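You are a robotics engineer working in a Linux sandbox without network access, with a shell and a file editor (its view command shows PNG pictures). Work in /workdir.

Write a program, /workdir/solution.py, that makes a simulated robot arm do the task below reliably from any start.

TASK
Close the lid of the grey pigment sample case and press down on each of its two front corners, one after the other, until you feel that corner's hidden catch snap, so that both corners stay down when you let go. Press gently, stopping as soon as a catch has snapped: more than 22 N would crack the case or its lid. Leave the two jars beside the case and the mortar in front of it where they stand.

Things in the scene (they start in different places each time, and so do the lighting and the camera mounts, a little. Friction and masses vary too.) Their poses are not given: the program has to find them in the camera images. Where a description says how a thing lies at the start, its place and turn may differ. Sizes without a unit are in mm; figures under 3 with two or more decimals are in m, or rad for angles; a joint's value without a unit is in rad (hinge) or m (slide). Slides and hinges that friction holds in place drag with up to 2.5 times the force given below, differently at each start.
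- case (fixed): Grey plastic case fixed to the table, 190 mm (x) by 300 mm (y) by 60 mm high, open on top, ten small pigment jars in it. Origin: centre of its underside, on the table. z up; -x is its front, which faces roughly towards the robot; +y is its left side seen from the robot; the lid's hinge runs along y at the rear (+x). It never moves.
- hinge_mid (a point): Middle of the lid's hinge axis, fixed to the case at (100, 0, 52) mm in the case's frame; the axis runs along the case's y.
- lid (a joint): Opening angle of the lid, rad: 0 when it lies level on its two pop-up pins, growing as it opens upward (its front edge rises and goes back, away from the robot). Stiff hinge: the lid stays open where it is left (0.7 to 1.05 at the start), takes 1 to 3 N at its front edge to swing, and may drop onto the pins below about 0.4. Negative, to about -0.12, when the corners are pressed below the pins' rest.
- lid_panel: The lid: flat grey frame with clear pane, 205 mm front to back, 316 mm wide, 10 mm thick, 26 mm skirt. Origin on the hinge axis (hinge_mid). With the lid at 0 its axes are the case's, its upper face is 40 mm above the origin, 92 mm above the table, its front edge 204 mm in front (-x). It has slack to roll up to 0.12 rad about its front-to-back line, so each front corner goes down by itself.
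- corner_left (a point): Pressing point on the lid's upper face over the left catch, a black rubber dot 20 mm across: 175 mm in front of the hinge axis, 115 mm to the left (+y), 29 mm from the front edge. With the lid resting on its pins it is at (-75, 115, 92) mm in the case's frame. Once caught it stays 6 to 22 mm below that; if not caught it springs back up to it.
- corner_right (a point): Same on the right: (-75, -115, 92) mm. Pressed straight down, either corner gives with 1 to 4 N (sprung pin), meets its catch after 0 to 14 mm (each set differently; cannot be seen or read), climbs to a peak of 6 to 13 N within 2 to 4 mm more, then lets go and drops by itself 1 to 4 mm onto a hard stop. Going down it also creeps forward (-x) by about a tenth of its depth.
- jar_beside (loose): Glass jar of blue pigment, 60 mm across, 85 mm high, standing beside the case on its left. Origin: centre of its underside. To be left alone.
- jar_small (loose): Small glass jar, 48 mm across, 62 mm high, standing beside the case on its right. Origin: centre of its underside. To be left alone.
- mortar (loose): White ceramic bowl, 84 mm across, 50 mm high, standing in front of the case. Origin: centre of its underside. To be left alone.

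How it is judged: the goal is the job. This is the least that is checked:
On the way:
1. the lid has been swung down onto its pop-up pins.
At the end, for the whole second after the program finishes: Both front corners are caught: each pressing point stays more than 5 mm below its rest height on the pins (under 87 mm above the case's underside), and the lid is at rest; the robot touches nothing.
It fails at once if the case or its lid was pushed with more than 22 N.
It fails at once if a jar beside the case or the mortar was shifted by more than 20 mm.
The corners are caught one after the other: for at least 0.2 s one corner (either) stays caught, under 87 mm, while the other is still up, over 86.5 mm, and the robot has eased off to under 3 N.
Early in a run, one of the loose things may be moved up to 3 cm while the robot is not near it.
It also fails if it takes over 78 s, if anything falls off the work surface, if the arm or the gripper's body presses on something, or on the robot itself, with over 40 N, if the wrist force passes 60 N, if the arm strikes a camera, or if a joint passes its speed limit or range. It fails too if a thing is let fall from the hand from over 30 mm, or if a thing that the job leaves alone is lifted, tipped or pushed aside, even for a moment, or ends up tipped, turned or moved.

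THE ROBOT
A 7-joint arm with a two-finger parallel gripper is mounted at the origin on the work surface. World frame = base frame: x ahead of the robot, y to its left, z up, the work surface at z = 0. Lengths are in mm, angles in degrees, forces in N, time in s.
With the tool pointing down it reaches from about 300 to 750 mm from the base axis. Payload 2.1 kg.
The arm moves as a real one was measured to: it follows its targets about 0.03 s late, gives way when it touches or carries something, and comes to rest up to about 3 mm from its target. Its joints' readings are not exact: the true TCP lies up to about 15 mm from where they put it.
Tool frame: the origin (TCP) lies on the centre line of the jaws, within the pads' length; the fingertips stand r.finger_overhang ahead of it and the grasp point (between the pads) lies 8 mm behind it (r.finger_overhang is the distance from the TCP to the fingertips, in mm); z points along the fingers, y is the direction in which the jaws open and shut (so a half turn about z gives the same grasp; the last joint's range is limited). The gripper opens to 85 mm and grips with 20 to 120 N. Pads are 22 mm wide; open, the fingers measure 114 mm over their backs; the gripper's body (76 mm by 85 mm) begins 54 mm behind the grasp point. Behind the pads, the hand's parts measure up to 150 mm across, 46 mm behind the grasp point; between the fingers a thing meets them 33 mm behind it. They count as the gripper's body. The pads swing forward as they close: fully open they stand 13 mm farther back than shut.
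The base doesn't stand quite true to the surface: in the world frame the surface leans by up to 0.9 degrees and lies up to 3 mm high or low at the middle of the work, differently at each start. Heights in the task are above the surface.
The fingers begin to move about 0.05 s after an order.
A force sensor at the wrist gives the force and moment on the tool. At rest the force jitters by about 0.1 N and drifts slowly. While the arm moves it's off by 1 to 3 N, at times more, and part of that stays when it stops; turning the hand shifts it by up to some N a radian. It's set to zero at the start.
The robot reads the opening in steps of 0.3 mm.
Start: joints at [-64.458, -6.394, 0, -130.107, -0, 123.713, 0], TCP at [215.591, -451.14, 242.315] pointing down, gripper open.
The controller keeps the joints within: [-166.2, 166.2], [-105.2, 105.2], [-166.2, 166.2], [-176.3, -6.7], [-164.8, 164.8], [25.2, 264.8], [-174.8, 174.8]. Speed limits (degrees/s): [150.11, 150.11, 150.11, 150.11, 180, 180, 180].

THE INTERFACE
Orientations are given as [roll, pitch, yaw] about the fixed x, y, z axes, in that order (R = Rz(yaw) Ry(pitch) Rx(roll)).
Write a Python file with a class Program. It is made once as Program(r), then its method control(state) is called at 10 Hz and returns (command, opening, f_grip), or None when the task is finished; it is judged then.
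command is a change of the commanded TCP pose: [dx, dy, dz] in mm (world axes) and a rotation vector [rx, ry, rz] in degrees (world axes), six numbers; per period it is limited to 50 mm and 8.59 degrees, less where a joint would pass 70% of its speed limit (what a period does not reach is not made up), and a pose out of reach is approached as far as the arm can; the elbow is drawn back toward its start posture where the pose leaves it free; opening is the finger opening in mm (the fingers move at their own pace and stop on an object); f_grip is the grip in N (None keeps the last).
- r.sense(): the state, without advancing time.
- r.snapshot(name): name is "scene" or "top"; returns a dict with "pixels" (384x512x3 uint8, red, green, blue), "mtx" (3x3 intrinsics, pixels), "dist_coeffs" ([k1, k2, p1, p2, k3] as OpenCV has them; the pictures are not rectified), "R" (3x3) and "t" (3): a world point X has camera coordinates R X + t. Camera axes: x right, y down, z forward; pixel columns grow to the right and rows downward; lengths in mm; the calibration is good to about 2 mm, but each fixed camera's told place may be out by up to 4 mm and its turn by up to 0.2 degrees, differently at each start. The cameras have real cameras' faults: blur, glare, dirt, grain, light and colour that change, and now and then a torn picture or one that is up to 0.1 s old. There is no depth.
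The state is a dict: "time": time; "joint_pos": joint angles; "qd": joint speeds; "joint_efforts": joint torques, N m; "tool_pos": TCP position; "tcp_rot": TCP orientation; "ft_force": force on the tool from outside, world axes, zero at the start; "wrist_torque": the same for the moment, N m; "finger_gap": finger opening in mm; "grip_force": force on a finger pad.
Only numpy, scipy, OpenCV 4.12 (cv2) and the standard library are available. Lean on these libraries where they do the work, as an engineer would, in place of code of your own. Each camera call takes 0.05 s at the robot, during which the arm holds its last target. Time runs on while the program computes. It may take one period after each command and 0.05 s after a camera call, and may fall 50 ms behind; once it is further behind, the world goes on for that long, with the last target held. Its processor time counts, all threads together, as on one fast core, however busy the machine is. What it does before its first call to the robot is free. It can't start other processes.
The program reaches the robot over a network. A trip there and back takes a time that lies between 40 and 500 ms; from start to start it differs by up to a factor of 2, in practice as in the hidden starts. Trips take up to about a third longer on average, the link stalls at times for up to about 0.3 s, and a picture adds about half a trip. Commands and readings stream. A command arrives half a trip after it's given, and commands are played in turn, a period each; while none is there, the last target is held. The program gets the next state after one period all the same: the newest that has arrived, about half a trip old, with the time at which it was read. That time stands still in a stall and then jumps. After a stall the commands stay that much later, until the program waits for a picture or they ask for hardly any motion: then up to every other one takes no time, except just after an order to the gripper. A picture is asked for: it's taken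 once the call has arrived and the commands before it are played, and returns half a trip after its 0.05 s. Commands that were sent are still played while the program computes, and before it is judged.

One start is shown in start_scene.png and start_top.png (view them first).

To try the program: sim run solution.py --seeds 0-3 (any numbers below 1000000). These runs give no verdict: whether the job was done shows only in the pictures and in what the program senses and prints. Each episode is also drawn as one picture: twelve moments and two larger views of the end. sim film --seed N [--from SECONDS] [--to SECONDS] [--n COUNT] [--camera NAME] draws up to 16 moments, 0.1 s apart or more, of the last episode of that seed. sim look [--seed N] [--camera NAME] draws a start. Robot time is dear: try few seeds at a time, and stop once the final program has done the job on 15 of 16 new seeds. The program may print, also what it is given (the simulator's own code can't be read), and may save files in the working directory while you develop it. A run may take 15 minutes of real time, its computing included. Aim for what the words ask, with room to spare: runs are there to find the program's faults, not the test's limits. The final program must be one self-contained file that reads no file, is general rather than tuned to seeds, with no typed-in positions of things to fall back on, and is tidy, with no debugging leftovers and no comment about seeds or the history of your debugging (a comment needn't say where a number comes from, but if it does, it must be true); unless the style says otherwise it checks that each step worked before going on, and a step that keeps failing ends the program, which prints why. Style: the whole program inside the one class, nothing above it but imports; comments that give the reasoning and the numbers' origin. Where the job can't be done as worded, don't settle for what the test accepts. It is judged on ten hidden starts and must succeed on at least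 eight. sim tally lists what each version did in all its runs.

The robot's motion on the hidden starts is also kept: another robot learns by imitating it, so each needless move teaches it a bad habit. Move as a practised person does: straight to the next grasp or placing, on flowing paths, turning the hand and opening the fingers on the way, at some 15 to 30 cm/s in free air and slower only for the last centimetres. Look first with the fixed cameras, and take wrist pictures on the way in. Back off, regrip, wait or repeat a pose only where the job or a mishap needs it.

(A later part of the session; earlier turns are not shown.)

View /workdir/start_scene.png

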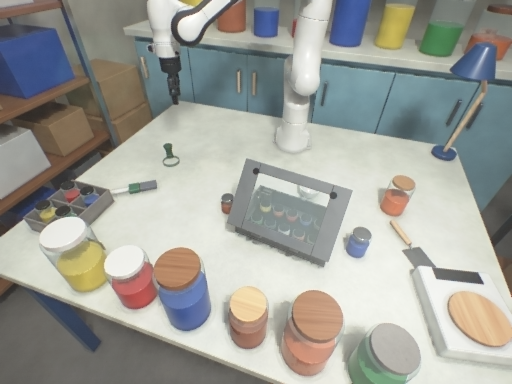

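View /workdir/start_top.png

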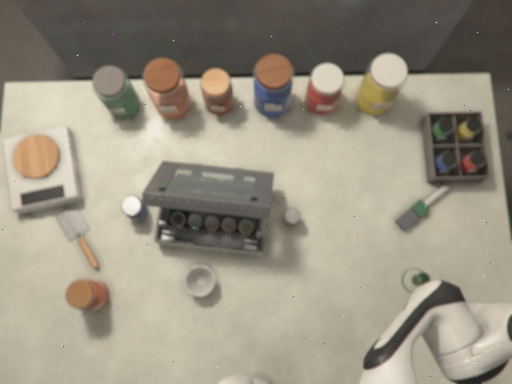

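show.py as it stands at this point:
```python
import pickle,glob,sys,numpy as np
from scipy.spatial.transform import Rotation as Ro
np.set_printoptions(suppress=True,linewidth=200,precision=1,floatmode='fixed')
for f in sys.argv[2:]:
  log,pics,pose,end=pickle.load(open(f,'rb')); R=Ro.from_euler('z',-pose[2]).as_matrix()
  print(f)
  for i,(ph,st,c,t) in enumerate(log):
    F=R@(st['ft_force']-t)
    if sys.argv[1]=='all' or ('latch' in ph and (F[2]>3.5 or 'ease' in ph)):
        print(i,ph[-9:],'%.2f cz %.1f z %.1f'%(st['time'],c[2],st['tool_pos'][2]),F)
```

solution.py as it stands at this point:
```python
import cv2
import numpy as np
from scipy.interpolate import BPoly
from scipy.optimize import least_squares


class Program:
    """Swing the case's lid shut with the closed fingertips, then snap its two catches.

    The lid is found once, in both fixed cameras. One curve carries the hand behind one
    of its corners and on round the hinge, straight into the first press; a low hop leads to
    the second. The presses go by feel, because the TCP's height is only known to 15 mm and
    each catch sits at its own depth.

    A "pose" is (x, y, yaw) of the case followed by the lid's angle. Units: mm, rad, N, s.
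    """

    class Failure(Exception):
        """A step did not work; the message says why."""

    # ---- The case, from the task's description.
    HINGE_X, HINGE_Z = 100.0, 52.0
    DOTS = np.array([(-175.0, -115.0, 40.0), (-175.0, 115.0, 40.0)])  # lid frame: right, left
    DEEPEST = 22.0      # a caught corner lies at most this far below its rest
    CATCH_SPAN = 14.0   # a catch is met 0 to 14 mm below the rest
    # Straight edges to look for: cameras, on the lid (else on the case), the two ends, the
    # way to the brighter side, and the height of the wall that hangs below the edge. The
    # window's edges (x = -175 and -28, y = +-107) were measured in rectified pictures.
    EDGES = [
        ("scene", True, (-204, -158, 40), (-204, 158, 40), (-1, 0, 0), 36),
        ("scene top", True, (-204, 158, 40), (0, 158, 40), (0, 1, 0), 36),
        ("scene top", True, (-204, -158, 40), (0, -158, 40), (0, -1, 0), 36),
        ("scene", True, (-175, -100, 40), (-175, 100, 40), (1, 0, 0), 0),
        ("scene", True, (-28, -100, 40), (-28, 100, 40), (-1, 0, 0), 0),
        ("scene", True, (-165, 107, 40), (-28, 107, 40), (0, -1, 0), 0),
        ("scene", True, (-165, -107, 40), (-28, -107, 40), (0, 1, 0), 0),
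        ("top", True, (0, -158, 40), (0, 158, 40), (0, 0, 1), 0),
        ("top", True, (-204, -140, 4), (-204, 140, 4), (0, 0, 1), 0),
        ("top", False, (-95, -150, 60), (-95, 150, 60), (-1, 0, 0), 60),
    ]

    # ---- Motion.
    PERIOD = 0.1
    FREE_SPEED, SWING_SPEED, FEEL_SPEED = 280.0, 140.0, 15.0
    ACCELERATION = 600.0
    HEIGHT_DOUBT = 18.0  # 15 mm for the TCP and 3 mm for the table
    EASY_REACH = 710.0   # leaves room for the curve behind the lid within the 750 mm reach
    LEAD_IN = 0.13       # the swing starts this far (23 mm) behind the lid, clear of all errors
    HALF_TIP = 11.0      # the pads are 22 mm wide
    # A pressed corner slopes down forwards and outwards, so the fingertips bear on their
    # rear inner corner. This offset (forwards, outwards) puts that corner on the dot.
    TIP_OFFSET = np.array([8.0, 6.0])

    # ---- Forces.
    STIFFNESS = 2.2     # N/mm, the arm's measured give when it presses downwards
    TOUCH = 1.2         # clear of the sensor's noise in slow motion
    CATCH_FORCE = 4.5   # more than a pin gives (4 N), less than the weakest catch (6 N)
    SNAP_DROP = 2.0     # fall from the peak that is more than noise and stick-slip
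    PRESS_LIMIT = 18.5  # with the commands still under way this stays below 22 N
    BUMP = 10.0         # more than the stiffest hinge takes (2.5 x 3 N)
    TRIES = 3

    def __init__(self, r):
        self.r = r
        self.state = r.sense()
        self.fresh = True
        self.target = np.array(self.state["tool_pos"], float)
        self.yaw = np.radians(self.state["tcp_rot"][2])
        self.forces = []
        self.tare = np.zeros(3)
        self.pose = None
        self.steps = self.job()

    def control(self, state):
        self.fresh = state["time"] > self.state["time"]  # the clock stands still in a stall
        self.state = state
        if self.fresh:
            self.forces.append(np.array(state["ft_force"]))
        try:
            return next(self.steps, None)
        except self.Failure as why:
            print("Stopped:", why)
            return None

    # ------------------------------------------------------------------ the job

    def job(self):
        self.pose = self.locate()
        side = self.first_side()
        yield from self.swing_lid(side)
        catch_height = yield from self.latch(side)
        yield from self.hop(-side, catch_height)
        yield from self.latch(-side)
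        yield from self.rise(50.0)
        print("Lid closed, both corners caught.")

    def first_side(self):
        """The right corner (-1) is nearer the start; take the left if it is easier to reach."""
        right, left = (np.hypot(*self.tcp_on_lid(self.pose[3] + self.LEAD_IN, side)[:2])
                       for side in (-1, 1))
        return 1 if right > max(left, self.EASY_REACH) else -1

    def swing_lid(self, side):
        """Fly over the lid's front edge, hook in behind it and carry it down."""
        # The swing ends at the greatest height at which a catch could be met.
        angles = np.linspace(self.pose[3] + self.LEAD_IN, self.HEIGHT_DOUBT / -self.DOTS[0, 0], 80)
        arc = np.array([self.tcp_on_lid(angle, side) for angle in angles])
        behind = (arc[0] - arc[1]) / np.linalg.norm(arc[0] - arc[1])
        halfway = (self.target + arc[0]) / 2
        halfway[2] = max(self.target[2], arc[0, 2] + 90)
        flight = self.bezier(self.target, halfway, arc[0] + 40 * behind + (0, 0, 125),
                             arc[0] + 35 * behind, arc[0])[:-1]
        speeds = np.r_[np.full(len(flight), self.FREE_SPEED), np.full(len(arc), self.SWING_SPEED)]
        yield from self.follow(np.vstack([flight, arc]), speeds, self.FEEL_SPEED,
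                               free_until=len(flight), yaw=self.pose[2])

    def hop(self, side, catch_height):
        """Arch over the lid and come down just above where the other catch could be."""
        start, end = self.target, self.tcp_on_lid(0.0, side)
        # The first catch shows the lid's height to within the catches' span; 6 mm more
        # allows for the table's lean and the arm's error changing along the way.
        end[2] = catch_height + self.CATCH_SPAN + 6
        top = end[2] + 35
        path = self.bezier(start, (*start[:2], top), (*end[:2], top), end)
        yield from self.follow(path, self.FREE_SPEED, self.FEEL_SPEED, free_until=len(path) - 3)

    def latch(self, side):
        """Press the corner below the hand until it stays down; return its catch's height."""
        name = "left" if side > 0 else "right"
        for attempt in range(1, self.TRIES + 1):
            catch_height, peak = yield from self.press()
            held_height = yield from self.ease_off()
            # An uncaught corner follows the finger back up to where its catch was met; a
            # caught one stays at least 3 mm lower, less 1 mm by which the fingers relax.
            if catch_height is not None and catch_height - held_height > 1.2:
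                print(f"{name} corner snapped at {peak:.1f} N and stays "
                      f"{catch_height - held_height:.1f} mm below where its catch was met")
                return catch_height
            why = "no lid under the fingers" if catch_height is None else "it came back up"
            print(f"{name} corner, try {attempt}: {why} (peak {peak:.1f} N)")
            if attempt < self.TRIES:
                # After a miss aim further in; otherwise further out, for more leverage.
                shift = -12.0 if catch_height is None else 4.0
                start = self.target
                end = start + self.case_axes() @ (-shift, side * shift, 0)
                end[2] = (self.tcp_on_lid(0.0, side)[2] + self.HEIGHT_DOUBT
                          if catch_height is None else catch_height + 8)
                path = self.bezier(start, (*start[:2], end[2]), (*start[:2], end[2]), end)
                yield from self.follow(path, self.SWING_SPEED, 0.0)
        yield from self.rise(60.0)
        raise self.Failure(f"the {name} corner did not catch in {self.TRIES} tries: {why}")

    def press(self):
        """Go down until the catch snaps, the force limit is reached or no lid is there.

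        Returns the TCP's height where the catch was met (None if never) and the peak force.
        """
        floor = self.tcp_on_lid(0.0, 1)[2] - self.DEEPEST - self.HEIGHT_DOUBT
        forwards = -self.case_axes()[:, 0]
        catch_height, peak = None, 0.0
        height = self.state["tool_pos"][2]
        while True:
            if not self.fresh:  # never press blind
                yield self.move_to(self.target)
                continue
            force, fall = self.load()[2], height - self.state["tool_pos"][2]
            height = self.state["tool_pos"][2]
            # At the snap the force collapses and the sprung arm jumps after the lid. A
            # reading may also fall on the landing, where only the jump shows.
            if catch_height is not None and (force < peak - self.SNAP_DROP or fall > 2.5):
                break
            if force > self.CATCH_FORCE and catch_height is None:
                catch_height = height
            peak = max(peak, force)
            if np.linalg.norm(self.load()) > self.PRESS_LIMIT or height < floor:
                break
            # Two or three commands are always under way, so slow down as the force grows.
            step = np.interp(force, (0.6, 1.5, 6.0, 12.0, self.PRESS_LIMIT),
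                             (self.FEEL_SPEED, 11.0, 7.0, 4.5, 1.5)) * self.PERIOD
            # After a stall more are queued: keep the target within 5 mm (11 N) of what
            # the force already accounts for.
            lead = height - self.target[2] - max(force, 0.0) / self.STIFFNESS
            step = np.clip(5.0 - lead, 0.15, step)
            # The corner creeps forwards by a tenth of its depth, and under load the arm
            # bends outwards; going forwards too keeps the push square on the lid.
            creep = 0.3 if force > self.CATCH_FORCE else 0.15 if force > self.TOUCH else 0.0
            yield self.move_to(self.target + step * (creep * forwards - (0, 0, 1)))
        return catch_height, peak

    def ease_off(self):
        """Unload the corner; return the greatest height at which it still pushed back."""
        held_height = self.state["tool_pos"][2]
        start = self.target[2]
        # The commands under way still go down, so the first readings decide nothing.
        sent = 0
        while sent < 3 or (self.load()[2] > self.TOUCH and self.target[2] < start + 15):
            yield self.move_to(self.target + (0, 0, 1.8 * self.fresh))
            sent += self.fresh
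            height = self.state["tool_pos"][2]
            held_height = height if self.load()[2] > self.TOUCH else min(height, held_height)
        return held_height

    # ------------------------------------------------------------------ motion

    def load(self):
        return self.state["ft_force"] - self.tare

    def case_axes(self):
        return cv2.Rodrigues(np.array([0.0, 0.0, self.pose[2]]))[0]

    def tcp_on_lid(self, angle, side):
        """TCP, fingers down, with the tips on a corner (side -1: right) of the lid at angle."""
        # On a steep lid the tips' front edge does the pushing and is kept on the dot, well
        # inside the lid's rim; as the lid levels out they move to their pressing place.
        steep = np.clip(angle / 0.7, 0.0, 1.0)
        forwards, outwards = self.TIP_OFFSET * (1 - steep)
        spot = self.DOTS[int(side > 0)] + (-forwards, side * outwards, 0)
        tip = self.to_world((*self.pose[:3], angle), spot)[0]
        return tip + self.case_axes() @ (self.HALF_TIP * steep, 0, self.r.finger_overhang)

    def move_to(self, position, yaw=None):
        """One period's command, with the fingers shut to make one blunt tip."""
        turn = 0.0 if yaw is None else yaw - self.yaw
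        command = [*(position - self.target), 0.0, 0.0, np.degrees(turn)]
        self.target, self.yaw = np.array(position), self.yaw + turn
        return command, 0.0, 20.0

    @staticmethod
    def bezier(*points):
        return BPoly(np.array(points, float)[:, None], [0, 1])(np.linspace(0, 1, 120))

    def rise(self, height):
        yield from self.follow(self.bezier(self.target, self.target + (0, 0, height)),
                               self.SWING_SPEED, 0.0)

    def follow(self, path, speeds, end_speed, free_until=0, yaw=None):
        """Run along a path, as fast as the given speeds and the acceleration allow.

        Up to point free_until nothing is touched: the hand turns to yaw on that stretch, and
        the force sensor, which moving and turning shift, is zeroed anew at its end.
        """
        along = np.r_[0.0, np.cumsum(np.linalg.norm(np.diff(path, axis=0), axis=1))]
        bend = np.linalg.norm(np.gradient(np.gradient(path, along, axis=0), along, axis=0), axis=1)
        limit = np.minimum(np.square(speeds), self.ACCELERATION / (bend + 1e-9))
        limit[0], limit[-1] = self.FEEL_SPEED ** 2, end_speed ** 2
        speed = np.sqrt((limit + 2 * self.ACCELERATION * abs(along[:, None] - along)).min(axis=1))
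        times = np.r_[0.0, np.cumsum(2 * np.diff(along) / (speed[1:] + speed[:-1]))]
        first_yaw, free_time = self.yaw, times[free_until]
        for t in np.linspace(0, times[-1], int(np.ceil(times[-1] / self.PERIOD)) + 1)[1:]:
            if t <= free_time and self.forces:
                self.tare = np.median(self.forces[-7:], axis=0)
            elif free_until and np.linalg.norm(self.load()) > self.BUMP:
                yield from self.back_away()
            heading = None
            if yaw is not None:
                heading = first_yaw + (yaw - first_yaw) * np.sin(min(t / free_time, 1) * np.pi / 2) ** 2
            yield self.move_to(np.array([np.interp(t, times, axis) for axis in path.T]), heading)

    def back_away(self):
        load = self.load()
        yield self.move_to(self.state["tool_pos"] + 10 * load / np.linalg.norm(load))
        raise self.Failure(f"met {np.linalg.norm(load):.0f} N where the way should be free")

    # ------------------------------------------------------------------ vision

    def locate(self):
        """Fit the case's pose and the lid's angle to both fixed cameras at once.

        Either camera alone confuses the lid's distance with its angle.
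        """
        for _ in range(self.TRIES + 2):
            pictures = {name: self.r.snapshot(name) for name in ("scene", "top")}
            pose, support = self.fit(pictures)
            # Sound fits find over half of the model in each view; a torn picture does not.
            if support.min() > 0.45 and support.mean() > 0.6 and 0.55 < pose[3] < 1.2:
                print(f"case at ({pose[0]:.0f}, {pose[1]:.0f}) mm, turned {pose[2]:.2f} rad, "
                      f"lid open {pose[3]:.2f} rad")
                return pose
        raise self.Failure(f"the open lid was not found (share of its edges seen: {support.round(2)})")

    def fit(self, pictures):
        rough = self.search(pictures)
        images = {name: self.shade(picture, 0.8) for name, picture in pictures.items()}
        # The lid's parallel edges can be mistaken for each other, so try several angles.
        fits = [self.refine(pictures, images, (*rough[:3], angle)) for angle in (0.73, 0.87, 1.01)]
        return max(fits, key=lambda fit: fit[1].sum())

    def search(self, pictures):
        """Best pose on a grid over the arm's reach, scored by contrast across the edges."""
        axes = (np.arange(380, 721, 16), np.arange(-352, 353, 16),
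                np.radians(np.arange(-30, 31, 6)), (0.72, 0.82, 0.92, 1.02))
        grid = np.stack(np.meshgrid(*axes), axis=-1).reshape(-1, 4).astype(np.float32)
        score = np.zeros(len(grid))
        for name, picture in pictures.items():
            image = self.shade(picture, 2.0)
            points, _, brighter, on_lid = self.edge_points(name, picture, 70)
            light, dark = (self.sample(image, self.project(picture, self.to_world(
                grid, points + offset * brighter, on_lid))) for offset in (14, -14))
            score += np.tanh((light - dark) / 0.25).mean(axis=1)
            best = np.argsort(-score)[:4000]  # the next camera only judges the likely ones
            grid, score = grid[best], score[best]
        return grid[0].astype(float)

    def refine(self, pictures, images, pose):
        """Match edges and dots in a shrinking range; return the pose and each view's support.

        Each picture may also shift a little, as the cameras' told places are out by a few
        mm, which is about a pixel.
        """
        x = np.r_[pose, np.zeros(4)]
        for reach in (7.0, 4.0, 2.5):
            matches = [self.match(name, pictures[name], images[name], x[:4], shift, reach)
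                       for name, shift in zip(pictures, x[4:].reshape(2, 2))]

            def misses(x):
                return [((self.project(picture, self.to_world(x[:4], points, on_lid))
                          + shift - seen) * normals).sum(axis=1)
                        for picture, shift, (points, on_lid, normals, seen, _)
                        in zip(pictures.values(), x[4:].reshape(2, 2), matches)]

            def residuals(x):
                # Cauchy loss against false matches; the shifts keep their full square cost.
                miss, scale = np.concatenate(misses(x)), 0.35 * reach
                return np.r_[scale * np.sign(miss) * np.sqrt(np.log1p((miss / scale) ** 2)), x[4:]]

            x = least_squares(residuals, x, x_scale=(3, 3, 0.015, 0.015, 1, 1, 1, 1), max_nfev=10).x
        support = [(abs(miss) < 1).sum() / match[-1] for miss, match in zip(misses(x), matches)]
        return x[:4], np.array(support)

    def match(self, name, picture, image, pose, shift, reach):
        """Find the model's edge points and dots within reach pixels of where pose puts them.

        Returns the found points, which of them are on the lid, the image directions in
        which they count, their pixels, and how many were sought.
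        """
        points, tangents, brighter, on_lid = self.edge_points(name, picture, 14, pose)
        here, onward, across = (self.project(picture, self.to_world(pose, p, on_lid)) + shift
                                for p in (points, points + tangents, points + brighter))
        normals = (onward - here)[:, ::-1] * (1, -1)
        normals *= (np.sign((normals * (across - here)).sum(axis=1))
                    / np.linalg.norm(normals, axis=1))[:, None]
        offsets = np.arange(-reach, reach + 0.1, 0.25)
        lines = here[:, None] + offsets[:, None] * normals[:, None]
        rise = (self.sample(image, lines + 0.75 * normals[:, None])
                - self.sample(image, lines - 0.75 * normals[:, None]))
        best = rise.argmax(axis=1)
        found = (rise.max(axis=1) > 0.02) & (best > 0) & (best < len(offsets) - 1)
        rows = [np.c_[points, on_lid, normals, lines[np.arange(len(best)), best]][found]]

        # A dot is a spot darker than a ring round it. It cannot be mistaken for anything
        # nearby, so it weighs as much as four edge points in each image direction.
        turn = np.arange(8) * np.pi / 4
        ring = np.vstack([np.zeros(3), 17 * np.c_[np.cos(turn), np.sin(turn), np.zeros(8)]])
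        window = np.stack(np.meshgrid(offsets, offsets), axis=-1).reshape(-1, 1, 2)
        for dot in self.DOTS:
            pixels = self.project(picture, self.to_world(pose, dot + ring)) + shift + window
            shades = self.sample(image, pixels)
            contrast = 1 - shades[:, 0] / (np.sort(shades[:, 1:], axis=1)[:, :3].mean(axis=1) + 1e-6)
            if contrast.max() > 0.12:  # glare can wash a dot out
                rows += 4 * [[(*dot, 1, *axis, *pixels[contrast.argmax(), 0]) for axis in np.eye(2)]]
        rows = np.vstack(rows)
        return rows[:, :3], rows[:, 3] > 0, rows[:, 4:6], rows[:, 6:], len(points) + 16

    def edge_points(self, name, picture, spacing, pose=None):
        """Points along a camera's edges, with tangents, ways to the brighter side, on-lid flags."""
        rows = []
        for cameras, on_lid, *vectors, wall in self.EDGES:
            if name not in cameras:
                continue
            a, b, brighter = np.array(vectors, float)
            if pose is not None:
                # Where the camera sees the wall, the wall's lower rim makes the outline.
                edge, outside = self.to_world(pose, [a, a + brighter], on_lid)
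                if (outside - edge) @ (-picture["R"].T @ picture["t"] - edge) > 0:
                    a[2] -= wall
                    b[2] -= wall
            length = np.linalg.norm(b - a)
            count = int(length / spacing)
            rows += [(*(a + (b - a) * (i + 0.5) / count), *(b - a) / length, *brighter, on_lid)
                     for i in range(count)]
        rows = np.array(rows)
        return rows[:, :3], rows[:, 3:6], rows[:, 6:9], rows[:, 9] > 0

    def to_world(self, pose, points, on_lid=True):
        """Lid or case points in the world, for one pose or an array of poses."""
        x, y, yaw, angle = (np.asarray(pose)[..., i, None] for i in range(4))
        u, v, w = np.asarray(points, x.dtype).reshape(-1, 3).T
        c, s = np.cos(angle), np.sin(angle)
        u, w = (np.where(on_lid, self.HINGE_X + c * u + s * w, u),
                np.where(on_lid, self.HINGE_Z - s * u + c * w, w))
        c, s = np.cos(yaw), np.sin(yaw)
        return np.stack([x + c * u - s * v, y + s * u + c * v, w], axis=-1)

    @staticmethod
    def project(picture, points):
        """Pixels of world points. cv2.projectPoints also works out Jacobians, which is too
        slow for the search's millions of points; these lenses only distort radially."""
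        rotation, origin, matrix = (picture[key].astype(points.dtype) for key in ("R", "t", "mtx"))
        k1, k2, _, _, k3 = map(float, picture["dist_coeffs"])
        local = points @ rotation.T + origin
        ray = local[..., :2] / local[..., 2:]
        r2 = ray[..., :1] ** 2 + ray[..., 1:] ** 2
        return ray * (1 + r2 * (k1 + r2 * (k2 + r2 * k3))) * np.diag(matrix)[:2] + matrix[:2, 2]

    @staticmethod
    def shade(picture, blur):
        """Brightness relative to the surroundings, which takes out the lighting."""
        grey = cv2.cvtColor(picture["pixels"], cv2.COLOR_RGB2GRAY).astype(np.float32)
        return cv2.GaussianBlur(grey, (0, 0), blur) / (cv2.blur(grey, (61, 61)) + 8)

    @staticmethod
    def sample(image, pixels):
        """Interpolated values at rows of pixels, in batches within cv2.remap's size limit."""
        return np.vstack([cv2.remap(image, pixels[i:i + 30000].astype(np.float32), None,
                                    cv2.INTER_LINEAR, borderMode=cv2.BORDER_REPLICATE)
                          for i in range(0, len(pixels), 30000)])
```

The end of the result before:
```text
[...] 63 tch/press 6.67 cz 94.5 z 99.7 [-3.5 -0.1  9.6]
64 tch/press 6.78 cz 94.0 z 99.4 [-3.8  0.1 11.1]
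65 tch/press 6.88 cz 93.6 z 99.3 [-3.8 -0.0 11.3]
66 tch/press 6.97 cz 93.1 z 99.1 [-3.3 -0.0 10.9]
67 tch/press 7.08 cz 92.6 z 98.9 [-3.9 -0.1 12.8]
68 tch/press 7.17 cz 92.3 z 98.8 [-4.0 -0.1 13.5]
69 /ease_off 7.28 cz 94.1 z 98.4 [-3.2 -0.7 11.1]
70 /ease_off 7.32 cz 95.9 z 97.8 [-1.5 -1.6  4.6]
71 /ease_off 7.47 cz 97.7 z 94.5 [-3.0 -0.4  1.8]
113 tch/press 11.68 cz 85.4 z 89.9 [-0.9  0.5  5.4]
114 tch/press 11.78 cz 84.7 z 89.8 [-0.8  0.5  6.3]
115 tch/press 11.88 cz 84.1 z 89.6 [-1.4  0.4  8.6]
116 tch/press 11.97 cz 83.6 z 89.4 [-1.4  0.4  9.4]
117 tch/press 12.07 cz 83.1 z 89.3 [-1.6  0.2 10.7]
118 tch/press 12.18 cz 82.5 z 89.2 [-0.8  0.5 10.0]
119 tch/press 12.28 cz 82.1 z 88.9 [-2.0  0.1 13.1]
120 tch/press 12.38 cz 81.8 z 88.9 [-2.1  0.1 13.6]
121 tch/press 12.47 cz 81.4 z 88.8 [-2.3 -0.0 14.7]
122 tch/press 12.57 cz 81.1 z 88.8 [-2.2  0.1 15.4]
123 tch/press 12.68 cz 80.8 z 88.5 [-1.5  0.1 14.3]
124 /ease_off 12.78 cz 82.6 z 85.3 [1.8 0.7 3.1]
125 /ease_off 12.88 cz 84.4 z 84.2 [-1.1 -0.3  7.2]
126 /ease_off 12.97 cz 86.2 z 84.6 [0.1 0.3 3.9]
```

```bash
cd /workdir; cat > var.py <<'E'
import sys
def make(name,*reps):
    s=open('solution.py').read()+open('wrap.txt').read().replace("data/r_%d_%d","data/"+name+"_%d_%d")
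    for a,b in reps:
        assert a in s,a
        s=s.replace(a,b)
    open(name+'.py','w').write(s)
E
python3 - <<'E'
from var import make
L=("PRESS_LIMIT = 18.5","PRESS_LIMIT = 20.5"); T=("TRIES = 3","TRIES = 1")
make('xa',L,T,("return 1 if right > max(left, self.EASY_REACH) else -1","return 1"))
make('xb',L,T,("11.0, 7.0, 4.5, 1.5)","12.0, 12.0, 12.0, 8)"))
make('xc',L,T,("np.array([8.0, 6.0])","np.array([20.0, 24.0])"))
E
for x in xa xb xc; do sim run $x.py --seeds 0,2 | grep -E "seed . *:|wrist|corner|data/"; done
```

```text
seed 0: ran (16.28 s, 0.19 s of it while the program computed)
  peaks (forces smoothed over 0.04 s; joint_speed as a share of its limit): {'wrist_N': 16.04, 'joint_speed': 0.27}
    left corner snapped at 13.9 N and stays 4.9 mm below where its catch was met
    right corner, try 1: it came back up (peak 15.0 N)
    Stopped: the right corner did not catch in 1 tries: it came back up
    data/xa_482_145.pkl
seed 2: ran (17.13 s, 0.18 s of it while the program computed)
  peaks (forces smoothed over 0.04 s; joint_speed as a share of its limit): {'wrist_N': 19.37, 'joint_speed': 0.27}
    left corner snapped at 16.7 N and stays 5.3 mm below where its catch was met
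    right corner snapped at 18.2 N and stays 6.9 mm below where its catch was met
    Lid closed, both corners caught.
    data/xa_600_23.pkl
seed 0: ran (14.07 s, 0.16 s of it while the program computed)
  peaks (forces smoothed over 0.04 s; joint_speed as a share of its limit): {'wrist_N': 19.53, 'joint_speed': 0.21}
    right corner snapped at 11.8 N and stays 4.5 mm below where its catch was met
    left corner snapped at 15.5 N and stays 6.6 mm below where its catch was met
    Lid closed, both corners caught.
    data/xb_482_145.pkl
seed 2: ran (13.93 s, 0.18 s of it while the program computed)
  peaks (forces smoothed over 0.04 s; joint_speed as a share of its limit): {'wrist_N': 19.02, 'joint_speed': 0.25}
    right corner snapped at 15.6 N and stays 5.4 mm below where its catch was met
    left corner snapped at 18.7 N and stays 6.1 mm below where its catch was met
    Lid closed, both corners caught.
    data/xb_600_23.pkl
seed 0: ran (15.67 s, 0.15 s of it while the program computed)
  peaks (forces smoothed over 0.04 s; joint_speed as a share of its limit): {'wrist_N': 15.17, 'joint_speed': 0.21}
    right corner snapped at 10.6 N and stays 5.1 mm below where its catch was met
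    left corner snapped at 14.6 N and stays 1.7 mm below where its catch was met
    Lid closed, both corners caught.
    data/xc_482_145.pkl
seed 2: ran (15.53 s, 0.17 s of it while the program computed)
  peaks (forces smoothed over 0.04 s; joint_speed as a share of its limit): {'wrist_N': 15.68, 'joint_speed': 0.26}
    right corner snapped at 12.0 N and stays 2.0 mm below where its catch was met
    left corner snapped at 15.5 N and stays 5.9 mm below where its catch was met
    Lid closed, both corners caught.
    data/xc_600_23.pkl
```

```bash
cd /workdir; python3 show.py f data/xa_482* data/xc_* data/xb_600*
```

```bash
cd /workdir; sim film --seed 2 --from 0 --to 0.1 --n 1 --camera top; sim look --seed 10 --camera wrist; sim look --seed 10 --camera scene
```

```text
data/xa_482_145.pkl
73 tch/press 7.71 cz 95.0 z 98.9 [-2.2  1.0  4.3]
74 tch/press 7.81 cz 94.3 z 98.7 [-2.4  0.8  5.5]
75 tch/press 7.91 cz 93.6 z 98.5 [-2.5  0.8  7.1]
76 tch/press 8.01 cz 93.0 z 98.2 [-2.6  0.6  7.8]
77 tch/press 8.11 cz 92.4 z 98.1 [-2.8  0.4  9.5]
78 tch/press 8.21 cz 91.9 z 97.9 [-3.2  0.4 10.8]
79 tch/press 8.31 cz 91.5 z 97.8 [-3.4  0.2 11.7]
80 tch/press 8.41 cz 91.0 z 97.6 [-3.3  0.3 12.4]
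81 tch/press 8.51 cz 90.6 z 97.5 [-3.5  0.2 13.1]
82 tch/press 8.61 cz 90.3 z 97.4 [-3.7 -0.0 13.9]
83 /ease_off 8.71 cz 92.1 z 97.2 [-2.5  0.3 11.9]
84 /ease_off 8.81 cz 93.9 z 94.6 [-0.3  0.7  3.3]
85 /ease_off 8.91 cz 95.7 z 93.8 [-2.2 -0.6  4.4]
119 tch/press 12.31 cz 93.6 z 97.7 [ 0.2 -0.3  3.8]
120 tch/press 12.41 cz 92.9 z 97.5 [-0.2 -0.1  5.3]
121 tch/press 12.51 cz 92.2 z 97.2 [-0.2 -0.0  7.0]
122 tch/press 12.61 cz 91.6 z 97.0 [-0.5 -0.1  8.5]
123 tch/press 12.71 cz 91.0 z 96.9 [-0.3 -0.2  8.9]
124 tch/press 12.81 cz 90.5 z 96.7 [-0.6  0.2 10.8]
125 tch/press 12.91 cz 90.1 z 96.6 [-0.9 -0.1 11.6]
126 tch/press 13.01 cz 89.7 z 96.3 [-1.1 -0.3 13.2]
127 tch/press 13.11 cz 89.2 z 96.3 [-0.9 -0.1 13.2]
128 tch/press 13.21 cz 88.9 z 96.2 [-1.2 -0.2 14.3]
129 tch/press 13.31 cz 88.5 z 96.2 [-1.4 -0.2 15.0]
130 /ease_off 13.41 cz 90.3 z 96.1 [-0.6 -0.4 12.6]
131 /ease_off 13.51 cz 92.1 z 95.7 [-2.3  0.2 16.0]
132 /ease_off 13.61 cz 93.9 z 95.8 [-1.9  0.1 13.5]
133 /ease_off 13.71 cz 95.7 z 96.1 [-0.2 -0.4  8.8]
134 /ease_off 13.81 cz 97.5 z 96.4 [ 1.1 -0.5  4.7]
135 /ease_off 13.91 cz 99.3 z 96.7 [ 1.2 -0.3  1.5]
data/xc_482_145.pkl
71 tch/press 7.47 cz 91.6 z 95.3 [-2.9 -1.2  3.6]
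72 tch/press 7.57 cz 90.8 z 94.9 [-3.0 -0.9  5.1]
73 tch/press 7.67 cz 90.1 z 94.7 [-3.2 -0.7  6.3]
74 tch/press 7.77 cz 89.5 z 94.4 [-3.5 -0.5  8.1]
75 tch/press 7.87 cz 88.9 z 94.1 [-3.5 -0.6  9.2]
76 tch/press 7.97 cz 88.4 z 93.8 [-3.5 -0.8  9.4]
77 tch/press 8.07 cz 87.9 z 93.7 [-3.6 -0.7 10.6]
78 tch/press 8.17 cz 87.3 z 93.5 [-2.8 -0.9  9.2]
79 /ease_off 8.27 cz 89.1 z 92.3 [-1.4 -1.0  3.9]
80 /ease_off 8.37 cz 90.9 z 89.3 [-3.1 -1.3  7.5]
81 /ease_off 8.47 cz 92.7 z 89.9 [-2.9 -0.7  2.1]
115 tch/press 11.87 cz 93.4 z 98.4 [0.0 0.6 4.8]
116 tch/press 11.97 cz 92.7 z 98.2 [0.1 0.6 6.1]
117 tch/press 12.07 cz 92.1 z 97.9 [-0.2  0.1  7.9]
118 tch/press 12.17 cz 91.5 z 97.8 [0.0 0.3 7.6]
119 tch/press 12.27 cz 91.0 z 97.5 [-0.9  0.1 10.5]
120 tch/press 12.37 cz 90.5 z 97.5 [-0.7  0.2 11.1]
121 tch/press 12.47 cz 90.0 z 97.3 [ 0.0  0.7 10.1]
122 tch/press 12.57 cz 89.5 z 97.0 [-0.7 -0.0 13.1]
123 tch/press 12.67 cz 89.1 z 97.0 [-0.7 -0.1 13.4]
124 tch/press 12.77 cz 88.8 z 96.9 [-0.8 -0.2 14.6]
125 /ease_off 12.87 cz 90.6 z 96.7 [ 0.4  0.3 11.7]
126 /ease_off 12.97 cz 92.4 z 96.0 [ 0.5  0.0 12.8]
127 /ease_off 13.07 cz 94.2 z 95.8 [-0.1 -0.1 12.3]
128 /ease_off 13.17 cz 96.0 z 96.1 [0.2 0.3 8.8]
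129 /ease_off 13.27 cz 97.8 z 96.5 [1.3 0.7 4.5]
130 /ease_off 13.37 cz 99.6 z 96.8 [1.1 0.8 1.6]
data/xc_600_23.pkl
64 tch/press 6.78 cz 94.5 z 98.2 [-2.4 -1.1  4.1]
65 tch/press 6.88 cz 93.7 z 98.1 [-2.3 -1.0  5.2]
66 tch/press 6.98 cz 93.0 z 97.8 [-2.6 -0.9  6.5]
67 tch/press 7.08 cz 92.4 z 97.6 [-2.6 -0.9  6.8]
68 tch/press 7.18 cz 91.8 z 97.3 [-3.1 -0.8  9.0]
69 tch/press 7.28 cz 91.3 z 97.3 [-3.3 -0.8  9.9]
70 tch/press 7.38 cz 90.8 z 96.9 [-3.0 -0.7 10.6]
71 tch/press 7.48 cz 90.3 z 96.8 [-3.0 -0.6 10.9]
72 tch/press 7.58 cz 89.8 z 96.8 [-3.0 -0.5 12.0]
73 /ease_off 7.67 cz 91.6 z 96.6 [-2.1 -1.0  9.9]
74 /ease_off 7.78 cz 93.4 z 95.9 [-2.4 -0.7  9.7]
75 /ease_off 7.88 cz 95.2 z 95.6 [-1.4 -1.2  5.7]
76 /ease_off 7.98 cz 97.0 z 95.7 [-1.5 -1.1  4.3]
77 /ease_off 8.08 cz 98.8 z 96.1 [-1.1 -0.9  1.6]
111 tch/press 11.47 cz 95.5 z 99.6 [-0.4 -0.2  4.6]
112 tch/press 11.58 cz 94.7 z 99.5 [-0.2 -0.1  5.3]
113 tch/press 11.68 cz 94.0 z 99.3 [-0.3 -0.2  6.6]
114 tch/press 11.78 cz 93.4 z 99.1 [ 0.1 -0.1  7.2]
115 tch/press 11.88 cz 92.8 z 98.9 [-0.5 -0.4  9.4]
116 tch/press 11.98 cz 92.3 z 98.8 [-0.6 -0.4 10.5]
117 tch/press 12.08 cz 91.8 z 98.7 [ 0.2 -0.2  9.4]
118 tch/press 12.18 cz 91.3 z 98.4 [-0.6 -0.3 11.9]
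119 tch/press 12.28 cz 90.9 z 98.4 [-0.6 -0.5 12.4]
120 tch/press 12.38 cz 90.5 z 98.3 [-0.9 -0.6 13.6]
121 tch/press 12.48 cz 90.1 z 98.2 [-0.9 -0.7 14.3]
122 tch/press 12.58 cz 89.8 z 98.2 [-1.1 -0.8 15.1]
123 tch/press 12.68 cz 89.4 z 97.8 [ 0.0 -0.3 13.7]
124 tch/press 12.78 cz 89.0 z 97.6 [-0.9 -0.6 15.3]
125 tch/press 12.88 cz 88.7 z 97.5 [-0.7 -0.6 15.5]
126 /ease_off 12.98 cz 90.5 z 97.2 [ 1.2 -0.3 12.0]
127 /ease_off 13.08 cz 92.3 z 92.6 [-2.5 -0.6 18.3]
128 /ease_off 13.18 cz 94.1 z 93.6 [ 0.4 -0.5  3.1]
129 /ease_off 13.28 cz 95.9 z 93.7 [ 0.5 -0.3  2.4]
data/xb_600_23.pkl
60 tch/press 6.39 cz 95.4 z 99.5 [-2.3 -1.0  4.0]
61 tch/press 6.48 cz 94.2 z 99.3 [-2.4 -0.9  5.1]
62 tch/press 6.59 cz 93.0 z 99.0 [-2.7 -0.8  7.0]
63 tch/press 6.69 cz 91.8 z 98.7 [-2.6 -0.7  8.5]
64 tch/press 6.78 cz 90.6 z 98.5 [-3.0 -0.8 11.4]
65 tch/press 6.89 cz 89.5 z 98.1 [-3.0 -0.6 13.9]
66 tch/press 6.99 cz 88.5 z 97.9 [-3.4 -0.6 15.6]
67 /ease_off 7.09 cz 90.3 z 97.3 [-0.1 -0.7  5.5]
68 /ease_off 7.19 cz 92.1 z 92.7 [-9.7 -0.8 24.4]
69 /ease_off 7.29 cz 93.9 z 93.8 [-1.6 -0.4  5.1]
70 /ease_off 7.39 cz 95.7 z 93.9 [-1.9 -0.3  3.5]
101 tch/press 10.49 cz 96.1 z 101.0 [-1.2 -0.0  5.2]
102 tch/press 10.59 cz 94.9 z 100.8 [-1.1 -0.0  6.7]
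103 tch/press 10.69 cz 93.7 z 100.5 [-0.7  0.2  8.5]
104 tch/press 10.79 cz 92.5 z 100.3 [-1.6 -0.3 11.2]
105 tch/press 10.89 cz 91.3 z 99.9 [-1.7 -0.5 13.1]
106 tch/press 10.99 cz 90.3 z 99.8 [-1.7 -0.7 15.0]
107 tch/press 11.09 cz 89.2 z 99.4 [-1.0 -0.4 15.1]
108 tch/press 11.19 cz 88.3 z 99.1 [-2.2 -0.8 18.7]
109 /ease_off 11.29 cz 90.1 z 98.9 [-0.5 -0.0 15.3]
110 /ease_off 11.39 cz 91.9 z 96.6 [0.8 0.1 3.5]
111 /ease_off 11.49 cz 93.7 z 94.4 [-0.2 -0.5  4.6]
112 /ease_off 11.59 cz 95.5 z 94.6 [0.8 0.3 3.1]
113 /ease_off 11.69 cz 97.3 z 94.8 [ 0.2 -0.2  1.4]
```

```text
picture: /workdir/pics/part_0_2.png
picture: /workdir/pics/look_4.png
refused: cameras: scene, top
```

```bash
cd /workdir; cat > jars.py <<'E'
import glob,pickle,numpy as np,cv2
from solution import Program as P
p=P.__new__(P); T=[]
for f in sorted(glob.glob('data/g_*')):
    d=pickle.load(open(f,'rb')); pics=dict(d['pics'][:2]); pose,_=p.fit(pics)
    X,Y=np.meshgrid(np.arange(130,-150,-1.),np.arange(300,-300,-1.),indexing='ij')
    W=p.to_world(pose,np.c_[X.ravel(),Y.ravel(),np.where(Y.ravel()>0,85,62)],False).reshape(X.shape+(3,))
    im=p.sample(pics['top']['pixels'],p.project(pics['top'],W))[...,::-1]; im=np.clip(im*(150/im.mean()),0,255).astype(np.uint8).copy()
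    cv2.rectangle(im,(300-158,130-101),(300+158,130+104),(0,255,0))
    for s in(-1,1): cv2.rectangle(im,(300+s*(141-13),130+93-11),(300+s*(141+13),130+93+11),(0,0,255))
    T.append(im)
T.append(T[0]*0)
cv2.imwrite('z.png',np.vstack([np.hstack(T[i:i+3]) for i in range(0,15,3)]))
E
python3 jars.py
```

View /workdir/z.png

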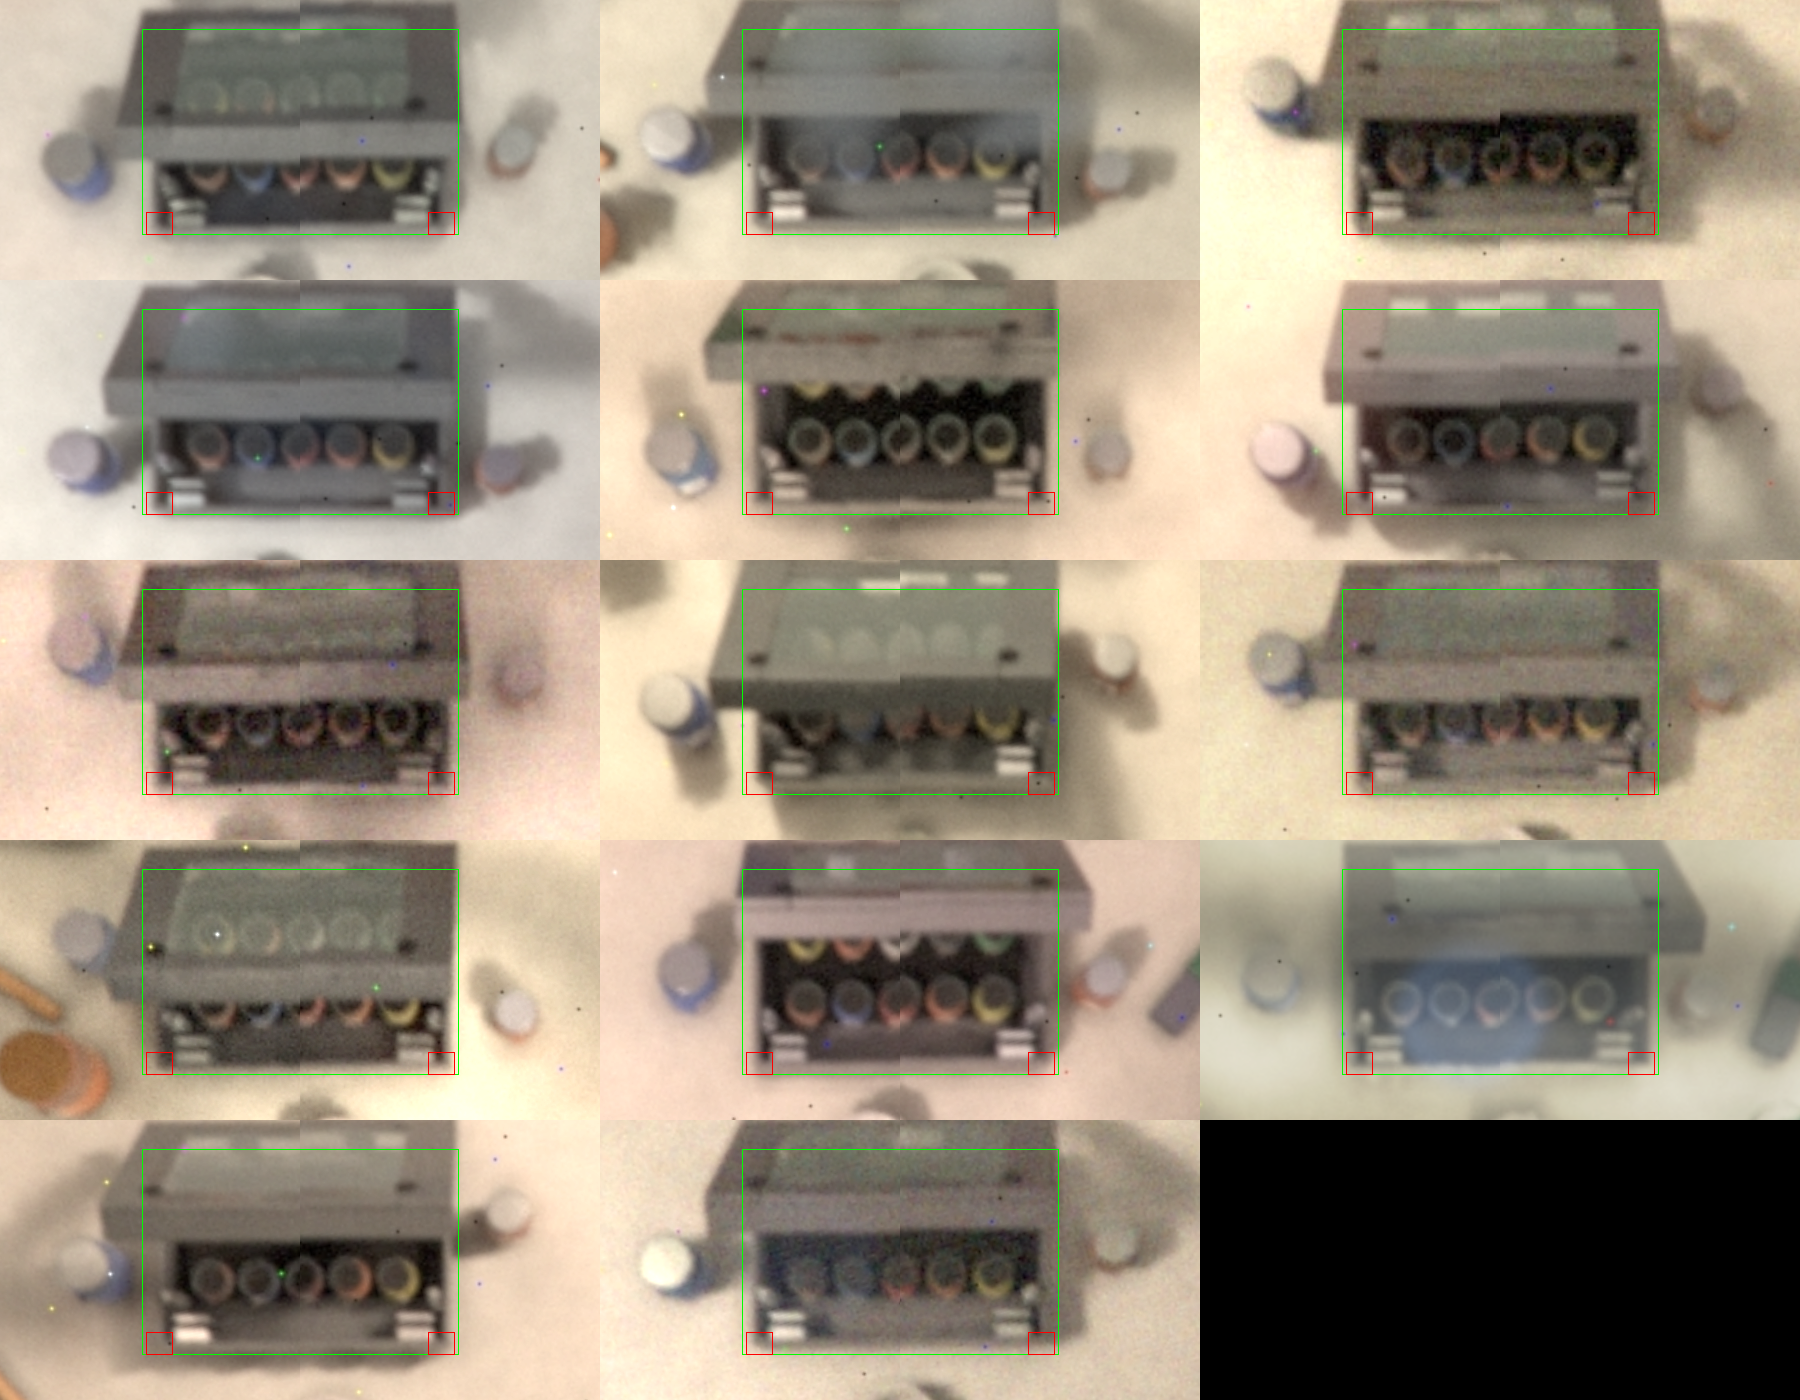

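```bash
cd /workdir; python3 - <<'E'
s=open('solution.py').read()
def rep(a,b):
    global s
    assert s.count(a)==1,a
    s=s.replace(a,b)
rep('''    # A pressed corner slopes down forwards and outwards, so the fingertips bear on their
    # rear inner corner. This offset (forwards, outwards) puts that corner on the dot.
    TIP_OFFSET = np.array([8.0, 6.0])
''','''    # Pressed on the dot, a catch was measured to take up to 19 N, and the arm then lands on
    # the hard stop with more. So the tips go between the dot and the lid's corner, where the
    # longer lever saves about 15 %. They bear on their rear inner corner, as the lid slopes
    # away, and that stays over 20 mm inside the lid's rim: more than the TCP's error.
    TIP_FORWARDS, TIP_OUTWARDS = 18.0, 27.0
''')
rep('''    SNAP_DROP = 2.0     # fall from the peak that is more than noise and stick-slip
    PRESS_LIMIT = 18.5 ''','''    PRESS_LIMIT = 19.5 ''')
rep('''        forwards, outwards = self.TIP_OFFSET * (1 - steep)
        spot = self.DOTS[int(side > 0)] + (-forwards, side * outwards, 0)
''','''        offset = (-self.TIP_FORWARDS * (1 - steep), side * self.TIP_OUTWARDS, 0)
        spot = self.DOTS[int(side > 0)] + offset
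''')
rep('''and is kept on the dot, well
        # inside the lid's rim; as''','''and is kept level with the dot,
        # well inside the rim; as''')
a=s.index('            catch_height, peak = yield from self.press()'); b=s.index('                print(f"{name} corner snapped')
s=s[:a]+'''            catch_height, peak, snapped = yield from self.press()
            held_height = yield from self.ease_off()
            # A caught corner stays 3 mm or more below where its catch was met; an uncaught one
            # pushes the fingers back up to within 2 mm. That also tells a snap too short to feel.
            if catch_height is not None and catch_height - held_height > (2.0 if snapped else 3.0):
'''+s[b:]
a=s.index('        Returns the TCP\'s height where'); b=s.index('    def ease_off')
s=s[:a]+'''        Returns the TCP's height where the catch was met (None if never), the peak force and
        whether a snap was felt.
        """
        floor = self.tcp_on_lid(0.0, 1)[2] - self.DEEPEST - self.HEIGHT_DOUBT
        forwards = -self.case_axes()[:, 0]
        climb = []  # the TCP's heights since the catch was met
        peak, snapped = 0.0, False
        while True:
            if not self.fresh:  # never press blind
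                yield self.move_to(self.target)
                continue
            load, height = self.load(), self.state["tool_pos"][2]
            force = load[2]
            # The catch yields in jerks of under 1 mm in which the force dips by up to a
            # quarter. At the snap the force collapses and the sprung arm jumps some 4 mm; a
            # reading may also fall on the landing, where only the jump shows.
            if climb and (force < 0.55 * peak or max(climb[-2:]) - height > 2.2):
                snapped = True
                break
            if climb or force > self.CATCH_FORCE:
                climb.append(height)
            peak = max(peak, force)
            if np.linalg.norm(load) > self.PRESS_LIMIT or height < floor:
                break
            # Two or three commands are always under way, so slow down as the force grows.
            step = np.interp(force, (0.6, 1.5, 6.0, 12.0, self.PRESS_LIMIT),
                             (self.FEEL_SPEED, 12.0, 7.0, 4.0, 1.5)) * self.PERIOD
            # After a stall more are queued: keep the target within 5 mm (11 N) of what
            # the force already accounts for.
            lead = height - self.target[2] - max(force, 0.0) / self.STIFFNESS
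            step = np.clip(5.0 - lead, 0.15, step)
            move = np.array([0.0, 0.0, -step])
            # The corner creeps forwards as it sinks and the loaded arm bends outwards. Going
            # along, and yielding to what drag is left, keeps the push square on the lid.
            if force > self.TOUCH:
                move += 0.25 * step * forwards
            if climb:
                move[:2] += np.clip(0.12 * load[:2], -0.3, 0.3)
            yield self.move_to(self.target + move)
        return (climb[0] if climb else None), peak, snapped

'''+s[b:]
open('solution.py','w').write(s)
E
cat solution.py wrap.txt > dev.py; sim run dev.py --seeds 0,2,4,5,6,7 | grep -E "seed .*:|wrist|corner|data/"
```

```text
seed 0: ran (15.57 s, 0.16 s of it while the program computed)
  peaks (forces smoothed over 0.04 s; joint_speed as a share of its limit): {'wrist_N': 15.11, 'joint_speed': 0.21}
    right corner snapped at 12.0 N and stays 5.5 mm below where its catch was met
    left corner snapped at 14.3 N and stays 6.8 mm below where its catch was met
    Lid closed, both corners caught.
    data/r_482_145.pkl
seed 2: ran (16.03 s, 0.18 s of it while the program computed)
  peaks (forces smoothed over 0.04 s; joint_speed as a share of its limit): {'wrist_N': 17.33, 'joint_speed': 0.26}
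    right corner snapped at 13.6 N and stays 5.4 mm below where its catch was met
    left corner snapped at 17.0 N and stays 6.6 mm below where its catch was met
    Lid closed, both corners caught.
    data/r_600_23.pkl
seed 4: ran (16.86 s, 0.16 s of it while the program computed)
  peaks (forces smoothed over 0.04 s; joint_speed as a share of its limit): {'wrist_N': 15.69, 'joint_speed': 0.24}
    right corner snapped at 14.2 N and stays 6.4 mm below where its catch was met
    left corner snapped at 15.3 N and stays 7.2 mm below where its catch was met
    Lid closed, both corners caught.
    data/r_565_130.pkl
seed 5: ran (14.3 s, 0.19 s of it while the program computed)
  peaks (forces smoothed over 0.04 s; joint_speed as a share of its limit): {'wrist_N': 13.63, 'joint_speed': 0.2}
    right corner snapped at 10.5 N and stays 5.8 mm below where its catch was met
    left corner snapped at 13.3 N and stays 6.2 mm below where its catch was met
    Lid closed, both corners caught.
    data/r_510_122.pkl
seed 6: ran (15.61 s, 0.12 s of it while the program computed)
  peaks (forces smoothed over 0.04 s; joint_speed as a share of its limit): {'wrist_N': 14.58, 'joint_speed': 0.2}
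    right corner snapped at 12.4 N and stays 6.2 mm below where its catch was met
    left corner snapped at 14.4 N and stays 6.7 mm below where its catch was met
    Lid closed, both corners caught.
    data/r_513_25.pkl
seed 7: ran (13.66 s, 0.23 s of it while the program computed)
  peaks (forces smoothed over 0.04 s; joint_speed as a share of its limit): {'wrist_N': 11.09, 'joint_speed': 0.21}
    right corner snapped at 11.1 N and stays 6.2 mm below where its catch was met
    left corner snapped at 9.2 N and stays 7.8 mm below where its catch was met
    Lid closed, both corners caught.
    data/r_584_104.pkl
seed 0 drawn, picture: /workdir/pics/film_32_0.png
seed 2 drawn, picture: /workdir/pics/film_32_2.png
seed 4 drawn, picture: /workdir/pics/film_32_4.png
seed 5 drawn, picture: /workdir/pics/film_32_5.png
seed 6 drawn, picture: /workdir/pics/film_32_6.png
seed 7 drawn, picture: /workdir/pics/film_32_7.png
```

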